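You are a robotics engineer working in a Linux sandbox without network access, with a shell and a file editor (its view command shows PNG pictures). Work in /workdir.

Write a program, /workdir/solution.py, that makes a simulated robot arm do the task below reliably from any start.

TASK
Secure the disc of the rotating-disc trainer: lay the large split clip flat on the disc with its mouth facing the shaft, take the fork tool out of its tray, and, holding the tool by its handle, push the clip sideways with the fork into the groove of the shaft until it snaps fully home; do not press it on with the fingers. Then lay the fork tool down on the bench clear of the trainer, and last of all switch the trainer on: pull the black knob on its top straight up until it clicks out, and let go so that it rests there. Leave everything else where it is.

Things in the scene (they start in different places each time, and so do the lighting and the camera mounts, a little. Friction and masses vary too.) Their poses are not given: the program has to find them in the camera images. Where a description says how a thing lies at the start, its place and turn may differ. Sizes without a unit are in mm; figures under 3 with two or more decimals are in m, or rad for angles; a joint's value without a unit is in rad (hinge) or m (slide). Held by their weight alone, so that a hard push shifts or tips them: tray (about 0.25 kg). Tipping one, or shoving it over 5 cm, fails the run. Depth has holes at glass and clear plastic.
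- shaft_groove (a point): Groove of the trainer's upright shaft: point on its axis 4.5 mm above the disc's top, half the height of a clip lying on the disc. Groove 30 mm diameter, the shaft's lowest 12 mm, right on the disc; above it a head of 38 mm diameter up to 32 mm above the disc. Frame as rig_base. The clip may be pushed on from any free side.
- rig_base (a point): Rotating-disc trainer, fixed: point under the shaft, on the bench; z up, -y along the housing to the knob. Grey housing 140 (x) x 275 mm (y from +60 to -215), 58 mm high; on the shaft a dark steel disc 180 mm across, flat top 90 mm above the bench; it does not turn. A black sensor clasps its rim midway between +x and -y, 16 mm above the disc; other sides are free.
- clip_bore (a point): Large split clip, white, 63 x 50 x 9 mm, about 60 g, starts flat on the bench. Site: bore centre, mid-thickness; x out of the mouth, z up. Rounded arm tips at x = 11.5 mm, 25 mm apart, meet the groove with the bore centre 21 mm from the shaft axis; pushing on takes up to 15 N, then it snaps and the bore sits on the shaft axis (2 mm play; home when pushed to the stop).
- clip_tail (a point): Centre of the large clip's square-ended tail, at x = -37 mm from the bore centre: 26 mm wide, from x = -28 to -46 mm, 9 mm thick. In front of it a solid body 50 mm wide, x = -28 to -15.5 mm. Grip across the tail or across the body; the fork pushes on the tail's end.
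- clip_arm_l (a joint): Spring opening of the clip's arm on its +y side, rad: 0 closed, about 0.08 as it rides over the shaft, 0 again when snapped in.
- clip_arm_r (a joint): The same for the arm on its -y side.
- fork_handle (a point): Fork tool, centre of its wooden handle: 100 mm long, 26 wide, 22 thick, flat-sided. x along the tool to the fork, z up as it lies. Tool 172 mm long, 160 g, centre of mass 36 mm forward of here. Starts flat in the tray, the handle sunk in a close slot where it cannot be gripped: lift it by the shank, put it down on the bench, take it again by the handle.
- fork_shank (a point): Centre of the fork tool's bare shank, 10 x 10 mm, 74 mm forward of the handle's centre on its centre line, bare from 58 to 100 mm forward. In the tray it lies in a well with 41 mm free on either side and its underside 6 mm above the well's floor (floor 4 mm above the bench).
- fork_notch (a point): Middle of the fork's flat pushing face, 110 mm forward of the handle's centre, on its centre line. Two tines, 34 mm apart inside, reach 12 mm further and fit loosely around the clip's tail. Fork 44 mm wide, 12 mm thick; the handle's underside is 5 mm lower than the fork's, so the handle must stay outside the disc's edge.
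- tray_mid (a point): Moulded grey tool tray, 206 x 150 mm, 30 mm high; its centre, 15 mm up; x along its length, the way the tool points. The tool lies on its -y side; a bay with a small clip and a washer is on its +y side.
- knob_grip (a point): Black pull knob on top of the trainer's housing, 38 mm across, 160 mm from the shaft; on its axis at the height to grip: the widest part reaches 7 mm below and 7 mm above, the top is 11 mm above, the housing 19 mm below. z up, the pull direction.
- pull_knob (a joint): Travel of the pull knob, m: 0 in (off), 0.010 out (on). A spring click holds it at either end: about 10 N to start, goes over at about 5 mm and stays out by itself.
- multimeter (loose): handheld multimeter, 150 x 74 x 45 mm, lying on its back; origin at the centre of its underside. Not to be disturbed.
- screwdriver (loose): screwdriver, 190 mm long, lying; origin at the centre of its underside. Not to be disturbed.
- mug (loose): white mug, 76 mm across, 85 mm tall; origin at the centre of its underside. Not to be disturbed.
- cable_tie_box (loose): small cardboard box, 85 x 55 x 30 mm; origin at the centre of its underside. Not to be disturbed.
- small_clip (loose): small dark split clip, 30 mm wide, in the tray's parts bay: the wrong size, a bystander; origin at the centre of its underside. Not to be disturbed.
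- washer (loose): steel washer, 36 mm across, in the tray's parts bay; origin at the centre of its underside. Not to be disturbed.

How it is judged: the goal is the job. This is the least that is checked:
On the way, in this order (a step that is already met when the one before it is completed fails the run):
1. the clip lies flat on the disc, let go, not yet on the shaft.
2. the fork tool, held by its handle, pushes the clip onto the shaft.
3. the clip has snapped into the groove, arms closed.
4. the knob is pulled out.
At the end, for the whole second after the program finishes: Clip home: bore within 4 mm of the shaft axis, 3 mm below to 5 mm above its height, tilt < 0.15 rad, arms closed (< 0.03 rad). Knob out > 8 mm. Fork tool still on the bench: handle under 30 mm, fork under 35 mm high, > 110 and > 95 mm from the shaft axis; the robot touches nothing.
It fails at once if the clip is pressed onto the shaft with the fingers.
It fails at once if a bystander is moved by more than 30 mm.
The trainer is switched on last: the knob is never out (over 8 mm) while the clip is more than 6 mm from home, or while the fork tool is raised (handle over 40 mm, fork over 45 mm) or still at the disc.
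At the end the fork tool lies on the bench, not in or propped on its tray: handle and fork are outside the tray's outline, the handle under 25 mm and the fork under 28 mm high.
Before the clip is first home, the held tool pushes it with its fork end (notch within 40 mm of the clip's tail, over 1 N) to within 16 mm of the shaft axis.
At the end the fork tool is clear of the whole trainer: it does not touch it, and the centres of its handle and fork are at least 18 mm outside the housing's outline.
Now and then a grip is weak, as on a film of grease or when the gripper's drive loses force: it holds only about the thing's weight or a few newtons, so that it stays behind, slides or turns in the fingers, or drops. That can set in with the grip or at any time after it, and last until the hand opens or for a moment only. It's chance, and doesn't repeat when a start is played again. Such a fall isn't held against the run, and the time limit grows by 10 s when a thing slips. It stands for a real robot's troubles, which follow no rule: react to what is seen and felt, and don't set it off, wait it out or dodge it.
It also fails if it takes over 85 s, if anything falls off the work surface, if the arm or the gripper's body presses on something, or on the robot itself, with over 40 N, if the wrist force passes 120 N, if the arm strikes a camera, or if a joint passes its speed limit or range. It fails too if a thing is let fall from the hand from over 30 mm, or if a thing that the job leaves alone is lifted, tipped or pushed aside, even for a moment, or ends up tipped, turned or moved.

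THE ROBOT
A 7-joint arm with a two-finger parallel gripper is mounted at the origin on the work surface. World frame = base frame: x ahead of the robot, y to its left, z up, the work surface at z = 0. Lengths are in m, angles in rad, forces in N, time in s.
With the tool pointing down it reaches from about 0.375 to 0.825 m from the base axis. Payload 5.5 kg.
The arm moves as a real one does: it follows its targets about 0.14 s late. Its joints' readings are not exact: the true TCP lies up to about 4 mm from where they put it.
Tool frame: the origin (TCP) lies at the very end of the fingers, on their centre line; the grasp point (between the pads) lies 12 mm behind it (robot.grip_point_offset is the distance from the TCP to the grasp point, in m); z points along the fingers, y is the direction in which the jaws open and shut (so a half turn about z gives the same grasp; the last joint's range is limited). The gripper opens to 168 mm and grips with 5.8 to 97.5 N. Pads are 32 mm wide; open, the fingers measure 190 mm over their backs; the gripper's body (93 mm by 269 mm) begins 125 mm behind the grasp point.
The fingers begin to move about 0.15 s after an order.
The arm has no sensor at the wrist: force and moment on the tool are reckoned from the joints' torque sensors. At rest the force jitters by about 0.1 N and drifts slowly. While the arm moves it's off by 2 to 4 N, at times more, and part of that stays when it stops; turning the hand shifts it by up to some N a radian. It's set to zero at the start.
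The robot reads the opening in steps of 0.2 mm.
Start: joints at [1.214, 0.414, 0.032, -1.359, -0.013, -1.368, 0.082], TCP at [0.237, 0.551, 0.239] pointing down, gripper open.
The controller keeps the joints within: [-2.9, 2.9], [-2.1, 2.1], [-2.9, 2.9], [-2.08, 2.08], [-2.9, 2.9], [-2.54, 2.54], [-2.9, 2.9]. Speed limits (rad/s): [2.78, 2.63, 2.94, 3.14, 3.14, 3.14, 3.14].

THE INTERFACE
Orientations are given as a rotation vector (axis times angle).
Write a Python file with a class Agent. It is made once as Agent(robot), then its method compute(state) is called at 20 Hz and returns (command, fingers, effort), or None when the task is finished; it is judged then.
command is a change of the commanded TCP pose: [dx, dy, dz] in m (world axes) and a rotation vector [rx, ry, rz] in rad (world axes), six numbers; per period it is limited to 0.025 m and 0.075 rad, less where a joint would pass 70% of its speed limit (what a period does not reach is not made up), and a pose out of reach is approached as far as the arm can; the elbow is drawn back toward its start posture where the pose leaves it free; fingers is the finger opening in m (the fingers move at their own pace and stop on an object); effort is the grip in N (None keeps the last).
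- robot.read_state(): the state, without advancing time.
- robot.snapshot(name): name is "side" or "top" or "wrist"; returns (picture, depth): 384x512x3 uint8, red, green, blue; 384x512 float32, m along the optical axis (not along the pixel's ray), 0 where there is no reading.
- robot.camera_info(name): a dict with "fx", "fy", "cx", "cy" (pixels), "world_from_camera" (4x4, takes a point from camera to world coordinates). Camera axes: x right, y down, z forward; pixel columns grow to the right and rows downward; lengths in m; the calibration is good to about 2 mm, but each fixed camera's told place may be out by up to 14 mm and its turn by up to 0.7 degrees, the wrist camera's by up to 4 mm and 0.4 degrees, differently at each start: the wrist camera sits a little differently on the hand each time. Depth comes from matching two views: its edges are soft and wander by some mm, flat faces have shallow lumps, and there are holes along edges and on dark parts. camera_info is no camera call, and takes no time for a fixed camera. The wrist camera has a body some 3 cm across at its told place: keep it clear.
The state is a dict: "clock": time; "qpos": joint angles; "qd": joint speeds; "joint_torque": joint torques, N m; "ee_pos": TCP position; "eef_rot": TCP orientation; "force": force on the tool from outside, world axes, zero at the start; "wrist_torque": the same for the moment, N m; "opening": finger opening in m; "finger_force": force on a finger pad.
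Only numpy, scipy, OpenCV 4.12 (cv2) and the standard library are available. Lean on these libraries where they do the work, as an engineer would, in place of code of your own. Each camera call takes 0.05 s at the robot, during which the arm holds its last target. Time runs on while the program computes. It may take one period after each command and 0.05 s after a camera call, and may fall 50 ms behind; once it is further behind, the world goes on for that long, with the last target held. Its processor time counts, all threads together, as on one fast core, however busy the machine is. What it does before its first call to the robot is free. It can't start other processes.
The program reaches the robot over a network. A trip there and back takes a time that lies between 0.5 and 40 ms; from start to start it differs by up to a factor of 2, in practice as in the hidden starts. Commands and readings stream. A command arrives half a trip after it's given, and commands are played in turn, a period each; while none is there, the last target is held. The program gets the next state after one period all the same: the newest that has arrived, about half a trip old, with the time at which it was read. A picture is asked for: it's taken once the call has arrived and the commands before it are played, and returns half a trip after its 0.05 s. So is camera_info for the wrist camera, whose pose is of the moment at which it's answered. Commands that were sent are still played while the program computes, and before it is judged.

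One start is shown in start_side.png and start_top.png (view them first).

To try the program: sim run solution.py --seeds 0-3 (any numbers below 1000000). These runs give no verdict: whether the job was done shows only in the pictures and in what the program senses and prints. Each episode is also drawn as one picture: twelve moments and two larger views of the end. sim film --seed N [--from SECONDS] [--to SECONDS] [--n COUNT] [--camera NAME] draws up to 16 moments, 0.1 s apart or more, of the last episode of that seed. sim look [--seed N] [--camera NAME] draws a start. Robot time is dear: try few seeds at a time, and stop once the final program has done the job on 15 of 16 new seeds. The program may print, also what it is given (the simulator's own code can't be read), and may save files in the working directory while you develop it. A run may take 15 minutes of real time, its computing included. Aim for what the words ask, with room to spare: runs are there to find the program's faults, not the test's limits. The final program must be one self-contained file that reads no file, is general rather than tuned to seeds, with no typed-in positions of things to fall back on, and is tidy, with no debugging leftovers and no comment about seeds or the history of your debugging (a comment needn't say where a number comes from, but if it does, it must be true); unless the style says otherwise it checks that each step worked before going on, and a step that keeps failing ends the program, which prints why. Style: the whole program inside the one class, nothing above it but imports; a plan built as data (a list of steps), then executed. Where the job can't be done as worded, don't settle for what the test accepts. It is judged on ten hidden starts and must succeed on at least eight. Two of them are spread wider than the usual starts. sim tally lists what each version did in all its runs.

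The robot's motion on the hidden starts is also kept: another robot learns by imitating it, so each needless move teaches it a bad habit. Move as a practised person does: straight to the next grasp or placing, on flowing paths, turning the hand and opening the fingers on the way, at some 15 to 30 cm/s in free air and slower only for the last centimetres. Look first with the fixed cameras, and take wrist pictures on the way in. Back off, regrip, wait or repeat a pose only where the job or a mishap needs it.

View /workdir/start_side.png

View /workdir/start_top.png

```bash
cd /workdir; ls -la; sim --help; sim run --help; sim look --help; sim film --help; nproc; python3 -c "import numpy,scipy,cv2;print(numpy.__version__,scipy.__version__,cv2.__version__)"; python3 -c "import matplotlib"
```

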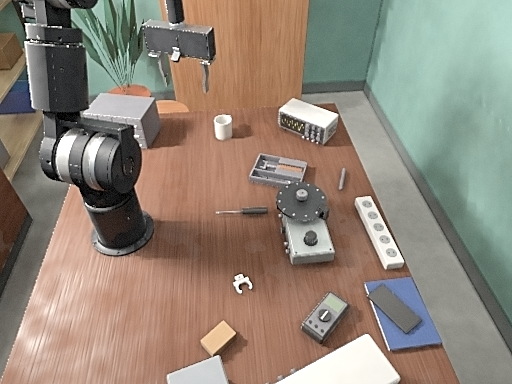

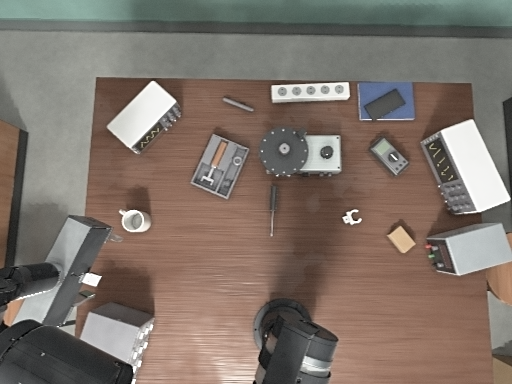

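```text
total 572
drwxr-xr-x  3 agent agent   4096 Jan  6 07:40 .
drwxr-xr-x 23 root  root    4096 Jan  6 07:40 ..
drwxr-xr-x  2 agent agent   4096 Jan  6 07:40 pics
-rw-r--r--  1 agent agent 305450 Jan  1  1970 start_side.png
-rw-r--r--  1 agent agent 264624 Jan  1  1970 start_top.png
usage: sim [-h] {run,look,film,tally} ...

positional arguments:
  {run,look,film,tally}

options:
  -h, --help            show this help message and exit
usage: sim run [-h] [--seeds SEEDS] [--film] program

positional arguments:
  program

options:
  -h, --help     show this help message and exit
  --seeds SEEDS
  --film
usage: sim look [-h] [--seed SEED] [--camera CAMERA]

options:
  -h, --help       show this help message and exit
  --seed SEED
  --camera CAMERA
usage: sim film [-h] [--seed SEED] [--from START] [--to STOP] [--n N]
                [--camera CAMERA]

options:
  -h, --help       show this help message and exit
  --seed SEED
  --from START
  --to STOP
  --n N
  --camera CAMERA
4
2.3.5 1.16.1 4.12.0
Traceback (most recent call last):
  File "<string>", line 1, in <module>
    import matplotlib
ModuleNotFoundError: No module named 'matplotlib'
```

```bash
cd /workdir; mkdir -p data; cat > probe.py <<'E'
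import numpy as np, pickle, time, os
class Agent:
    def __init__(s, robot):
        s.r=robot
    def compute(s, st):
        d={'st':st}
        for n in ('top','side','wrist'):
            d[n]=(s.r.snapshot(n), s.r.camera_info(n))
        k=len([f for f in os.listdir('data') if f.startswith('start')])
        pickle.dump(d,open(f'data/start{k}.pkl','wb'))
        if k==0:
            print(st, [d[n][1] for n in ('top','side','wrist')], dir(s.r), s.r.grip_point_offset)
        return None
E
sim run probe.py --seeds 0-7; ls pics data; sim tally
```

```text
seed 0: ran (1.57 s)
  peaks (forces smoothed over 0.04 s; joint_speed as a share of its limit): {'wrist_N': 0.11, 'joint_speed': 0.0}
seed 1: ran (1.58 s)
  peaks (forces smoothed over 0.04 s; joint_speed as a share of its limit): {'wrist_N': 0.11, 'joint_speed': 0.0}
  printed:
    {'clock': 0.0, 'qpos': array([ 1.21450204,  0.4145652 ,  0.03215138, -1.35976062, -0.01312171,
           -1.36839703,  0.08149515]), 'qd': array([-2.38353815e-03, -8.51931177e-05,  3.14608045e-03,  2.95370435e-03,
            1.53608135e-03,  8.81894137e-04,  1.60001493e-03]), 'joint_torque': array([-9.56339173e-03, -8.90452730e+01, -3.57423974e+00,  3.54352844e+01,
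           -1.73973374e+00,  4.03478957e-02,  5.29037716e-03]), 'ee_pos': array([0.23669068, 0.5510627 , 0.237999  ]), 'eef_rot': array([ 2.62302696e+00,  1.72807441e+00, -1.23474609e-03]), 'force': array([0., 0., 0.]), 'wrist_torque': array([ 0.00602969, -0.01379565,  0.00408158]), 'finger_force': 0.0, 'opening': 0.16766799999999998} [{'fx': 329.26828307400126, 'fy': 329.26828307400126, 'cx': 256.13419364112326, 'cy': 192.60716831176325, 'world_from_camera': array([[-0.01998576, -0.98651162,  0.16246658,  0.28736333],
           [-0.999767  ,  0.02104509,  0.00480172,  0.09696496],
           [-0.00815607, -0.16233275, -0.98670236,  1.22896525],
           [ 0.        ,  0.        ,  0.        ,  1.        ]])}, {'fx': 387.35427087688475, 'fy': 387.35427087688475, 'cx': 256.30968480402726, 'cy': 187.80650387966406, 'world_from_camera': array([[ 0.99463002, -0.08693495,  0.05615554,  0.40966616],
           [-0.10091673, -0.69432595,  0.71254985, -0.89642576],
           [-0.02295524, -0.7143905 , -0.69937062,  1.04413654],
           [ 0.        ,  0.        ,  0.        ,  1.        ]])}, {'fx': 425.4596107909346, 'fy': 425.4596107909346, 'cx': 257.968847866454, 'cy': 187.66280058730493, 'world_from_camera': array([[ 0.91861518, -0.38481006, -0.08981858,  0.28219787],
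           [-0.39515043, -0.89369158, -0.21253586,  0.62108489],
           [ 0.00151583,  0.23073051, -0.97301651,  0.4753807 ],
           [ 0.        ,  0.        ,  0.        ,  1.        ]])}] ['PlanningError', '__class__', '__delattr__', '__dict__', '__dir__', '__doc__', '__eq__', '__format__', '__ge__', '__getattribute__', '__getstate__', '__gt__', '__hash__', '__init__', '__init_subclass__', '__le__', '__lt__', '__module__', '__ne__', '__new__', '__reduce__', '__reduce_ex__', '__repr__', '__setattr__', '__sizeof__', '__str__', '__subclasshook__', '__weakref__', 'camera_info', 'grip_point_offset', 'read_state', 'snapshot'] 0.0115
seed 2: ran (1.61 s)
  peaks (forces smoothed over 0.04 s; joint_speed as a share of its limit): {'wrist_N': 0.11, 'joint_speed': 0.0}
seed 3: ran (1.61 s)
  peaks (forces smoothed over 0.04 s; joint_speed as a share of its limit): {'wrist_N': 0.11, 'joint_speed': 0.0}
seed 4: ran (1.58 s)
  peaks (forces smoothed over 0.04 s; joint_speed as a share of its limit): {'wrist_N': 0.11, 'joint_speed': 0.0}
seed 5: ran (1.61 s)
  peaks (forces smoothed over 0.04 s; joint_speed as a share of its limit): {'wrist_N': 0.11, 'joint_speed': 0.0}
seed 6: ran (1.58 s)
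  peaks (forces smoothed over 0.04 s; joint_speed as a share of its limit): {'wrist_N': 0.11, 'joint_speed': 0.0}
seed 7: ran (1.61 s)
  peaks (forces smoothed over 0.04 s; joint_speed as a share of its limit): {'wrist_N': 0.11, 'joint_speed': 0.0}
8 run
data:
start0.pkl
start1.pkl
start2.pkl
start3.pkl
start4.pkl
start5.pkl
start6.pkl
start7.pkl

pics:
version 1, probe.py: 8 runs, on seeds 0-7; peak wrist force 0 N, highest fall 0 mm, largest shift of a thing to be left alone 0 mm
The program as it stands hasn't run.
```

```bash
cd /workdir; cat > ut.py <<'E'
import numpy as np, pickle, cv2
def cloud(dep,ci):
    v,u=np.mgrid[:dep.shape[0],:dep.shape[1]]
    p=np.dstack([(u-ci['cx'])/ci['fx']*dep,(v-ci['cy'])/ci['fy']*dep,dep])
    T=ci['world_from_camera']
    return p@T[:3,:3].T+T[:3,3]
def zimg(P,dep,lo=-0.01,hi=0.13):
    im=cv2.applyColorMap(np.clip((P[...,2]-lo)/(hi-lo)*255,0,255).astype(np.uint8),cv2.COLORMAP_TURBO)
    im[dep==0]=0
    return im
E
cat > v1.py <<'E'
from ut import *
ims=[];z=[];s=[]
for k in range(8):
    d=pickle.load(open(f'data/start{k}.pkl','rb'))
    (im,dep),ci=d['top']; ims.append(im[...,::-1]); P=cloud(dep,ci); z.append(zimg(P,dep))
    s.append(d['side'][0][0][...,::-1])
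    print(ci['world_from_camera'][:3,3],d['side'][1]['world_from_camera'][:3,3])
g=lambda a:np.vstack([np.hstack(a[i:i+4]) for i in (0,4)])
cv2.imwrite('pics/a.png',np.vstack([g(ims),g(s)]))
d=pickle.load(open(f'data/start0.pkl','rb'))
o=[]
for n in ('top','side','wrist'):
    (im,dep),ci=d[n];P=cloud(dep,ci)
    o.append(np.hstack([cv2.resize(a,None,fx=2,fy=2,interpolation=cv2.INTER_NEAREST) for a in (im[...,::-1],zimg(P,dep))]))
cv2.imwrite('pics/b.png',np.vstack(o[:2]));cv2.imwrite('pics/c.png',o[2])
E
python3 v1.py
```

View /workdir/pics/a.png

View /workdir/pics/b.png

View /workdir/pics/c.png

```text
[0.28736333 0.09696496 1.22896525] [ 0.40966616 -0.89642576  1.04413654]
[0.31879358 0.09411288 1.24178297] [ 0.38960245 -0.87873865  1.03215035]
[0.30564324 0.10961362 1.24478232] [ 0.40893336 -0.88842265  1.06775239]
[0.31565244 0.08369121 1.21360547] [ 0.41023463 -0.91026195  1.02768131]
[0.29155203 0.08347613 1.22653885] [ 0.42459158 -0.92744916  1.05868591]
[0.30328682 0.10559843 1.2175762 ] [ 0.38759202 -0.89976288  1.052561  ]
[0.28444736 0.08388183 1.21379569] [ 0.39056276 -0.90944953  1.05228748]
[0.32662359 0.08164395 1.22563785] [ 0.40713971 -0.90070642  1.04749873]
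```

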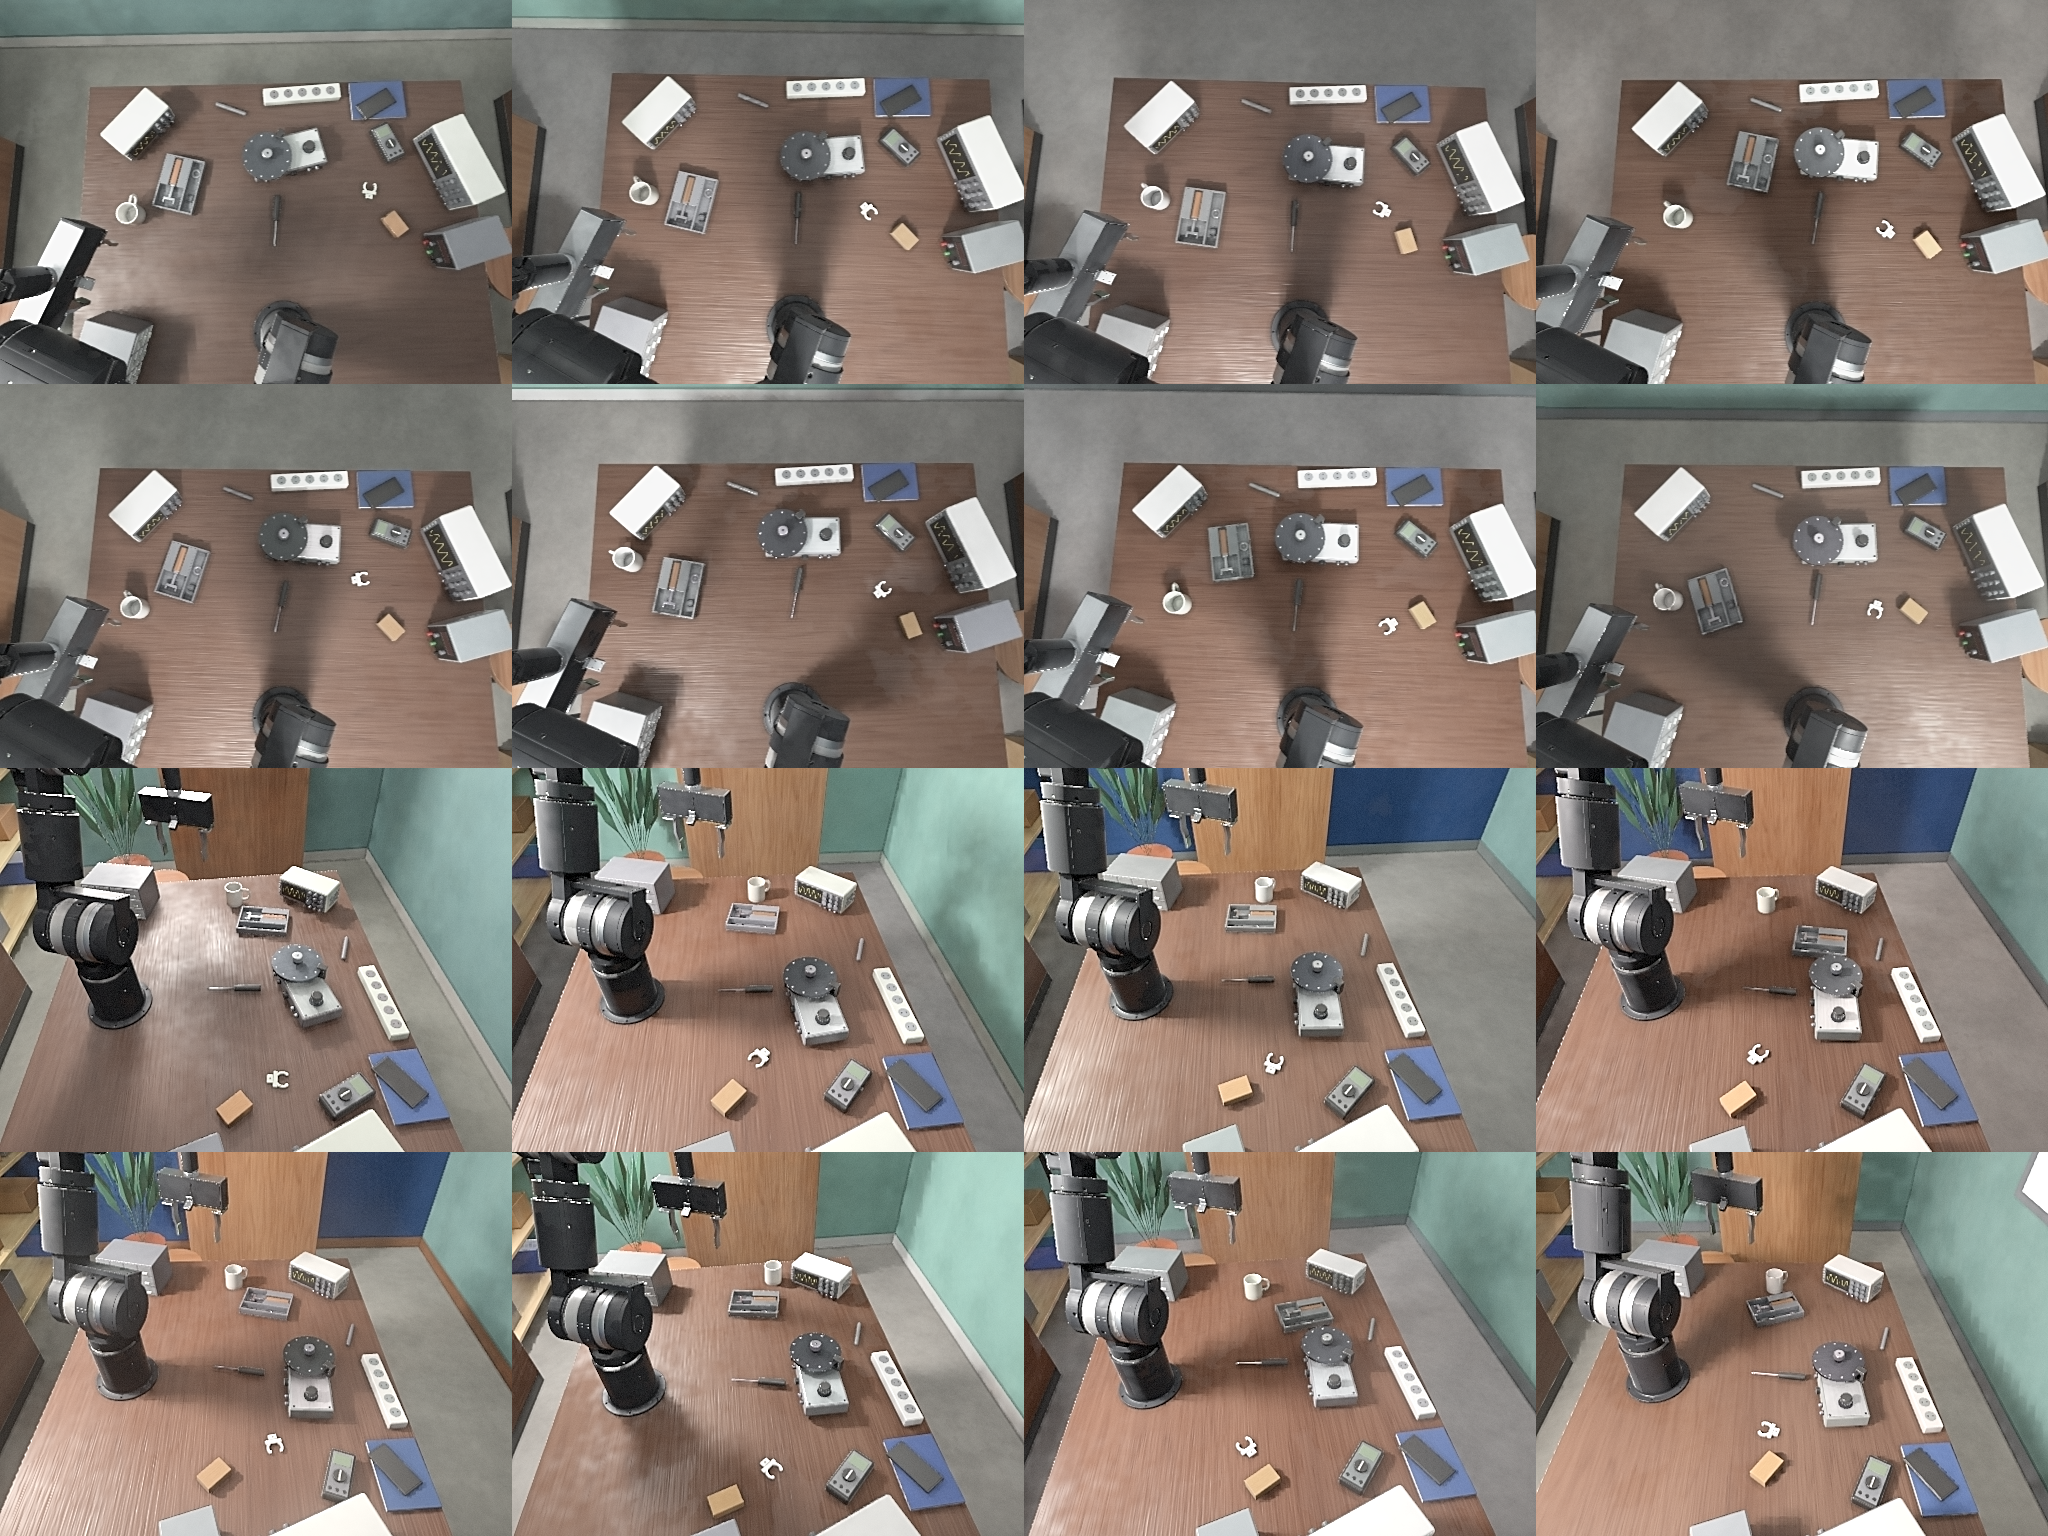

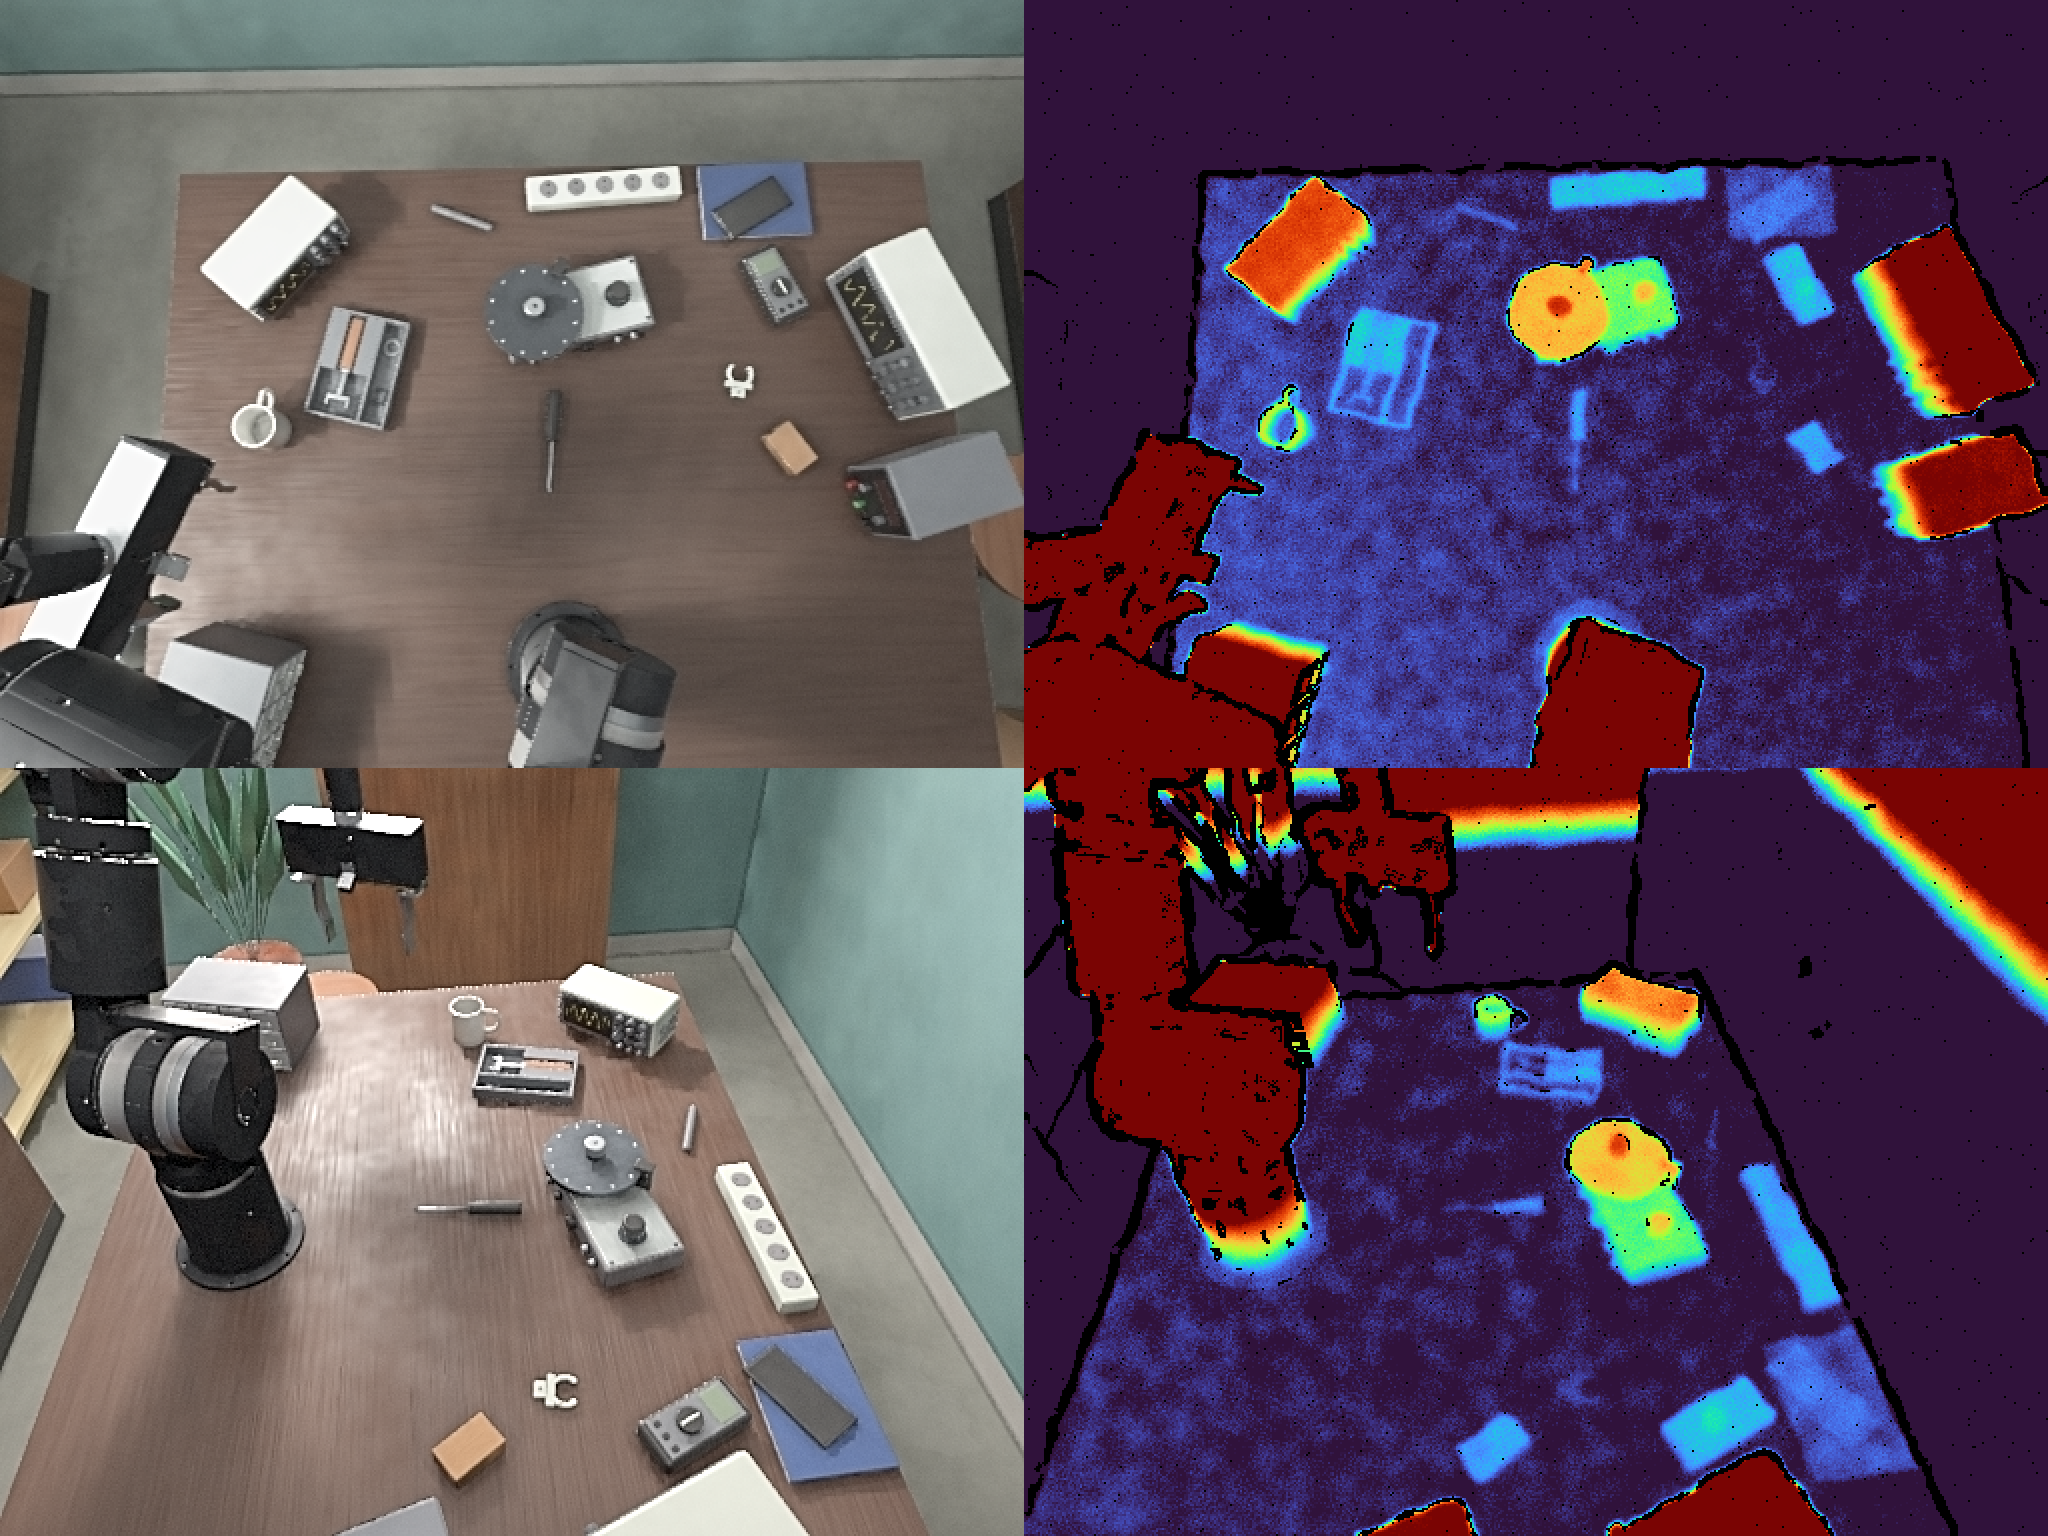

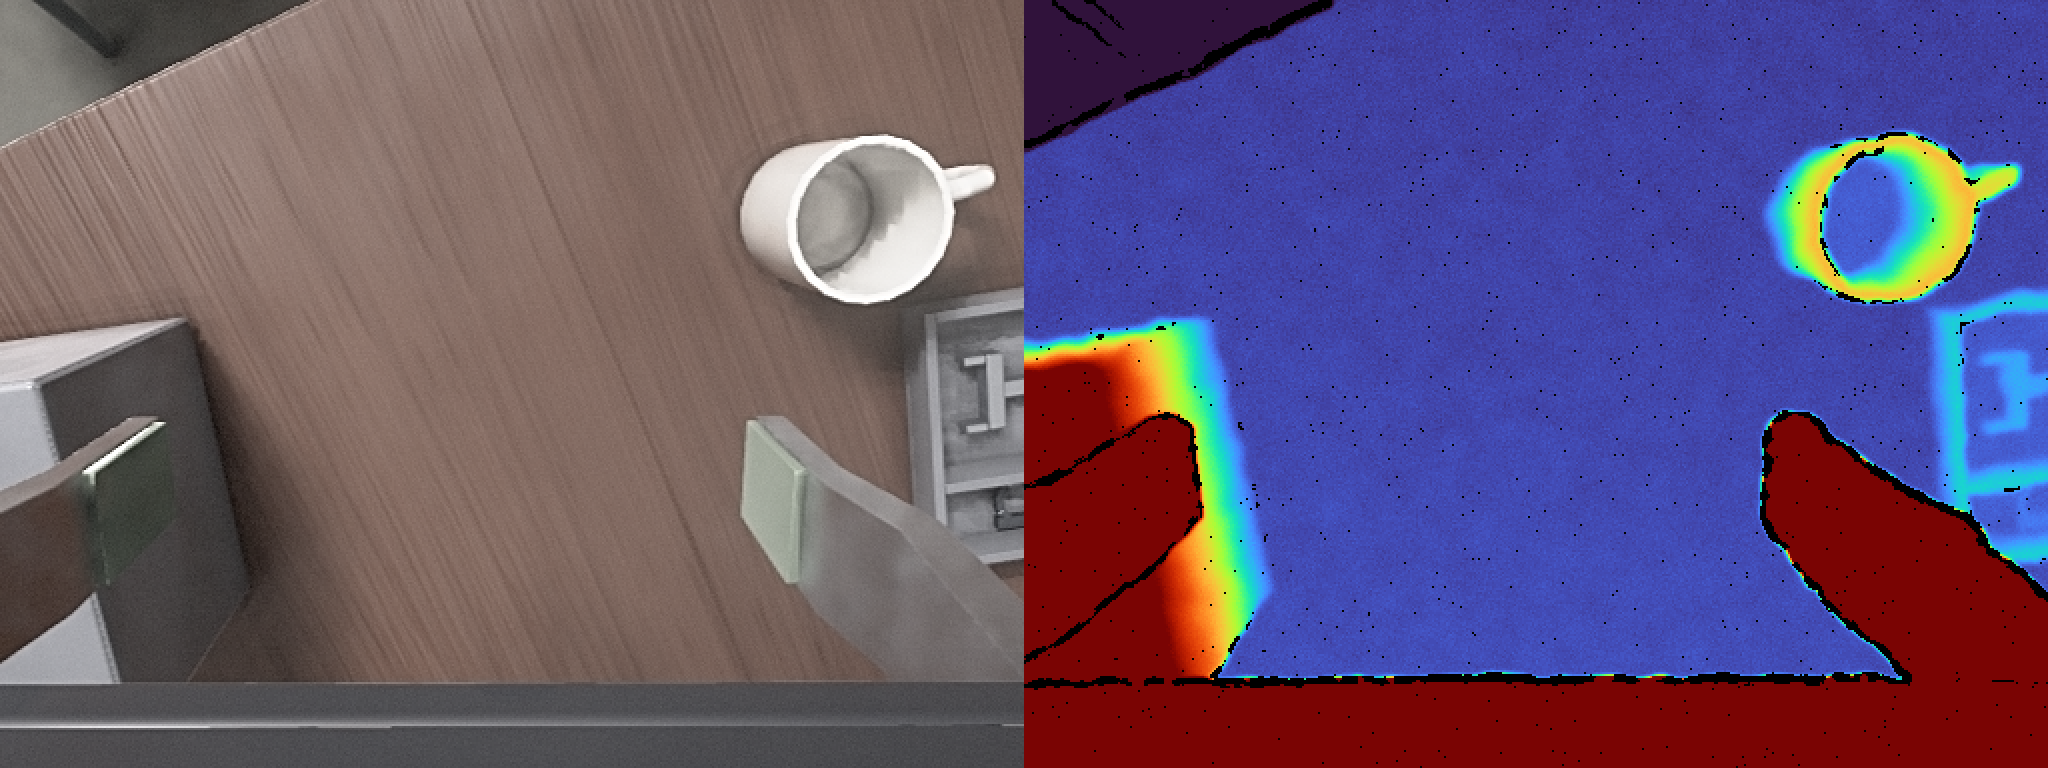

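```bash
cd /workdir; cat > v2.py <<'E'
from ut import *
from scipy.spatial.transform import Rotation as R
for k in range(8):
    d=pickle.load(open(f'data/start{k}.pkl','rb'))
    st=d['st'];ci=d['wrist'][1]
    T=np.eye(4);T[:3,:3]=R.from_rotvec(st['eef_rot']).as_matrix();T[:3,3]=st['ee_pos']
    X=np.linalg.inv(T)@ci['world_from_camera']
    print(X[:3,3].round(4),R.from_matrix(X[:3,:3]).as_euler('zyx',degrees=True).round(2),[round(ci[a],1) for a in('fx','cx','cy')],st['ee_pos'].round(4))
d=pickle.load(open(f'data/start0.pkl','rb'))
(im,dep),ci=d['top'];P=cloud(dep,ci)
for n,(u,v) in dict(clip=(369,190),shaft=(267,152),knob=(309,146),shank=(171,191),handle=(176,170)).items(): print(n,P[v,u])
E
python3 v2.py
```

```text
[ 0.0821  0.0142 -0.2375] [ 9.003e+01 -1.329e+01 -8.000e-02] [425.5, 258.0, 187.7] [0.2367 0.5511 0.238 ]
[ 0.0821  0.0142 -0.2375] [ 9.003e+01 -1.329e+01 -8.000e-02] [425.5, 258.0, 187.7] [0.2367 0.5511 0.238 ]
[ 0.0821  0.0142 -0.2375] [ 9.003e+01 -1.329e+01 -8.000e-02] [425.5, 258.0, 187.7] [0.2367 0.5511 0.238 ]
[ 0.0821  0.0142 -0.2374] [ 9.003e+01 -1.329e+01 -8.000e-02] [425.5, 258.0, 187.7] [0.2367 0.5511 0.238 ]
[ 0.0821  0.0142 -0.2375] [ 9.003e+01 -1.329e+01 -8.000e-02] [425.5, 258.0, 187.7] [0.2367 0.5511 0.238 ]
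[ 0.0821  0.0142 -0.2375] [ 9.003e+01 -1.329e+01 -8.000e-02] [425.5, 258.0, 187.7] [0.2367 0.5511 0.238 ]
[ 0.0821  0.0142 -0.2375] [ 9.003e+01 -1.329e+01 -8.000e-02] [425.5, 258.0, 187.7] [0.2367 0.551  0.238 ]
[ 0.0821  0.0142 -0.2374] [ 9.003e+01 -1.329e+01 -8.000e-02] [425.5, 258.0, 187.7] [0.2367 0.5511 0.238 ]
clip [ 0.49106552 -0.32440997 -0.00278278]
shaft [0.61400927 0.06148994 0.11473131]
knob [ 0.64024406 -0.09039261  0.0896336 ]
shank [0.49976317 0.42113265 0.01725066]
handle [0.57917843 0.40318981 0.02034171]
```

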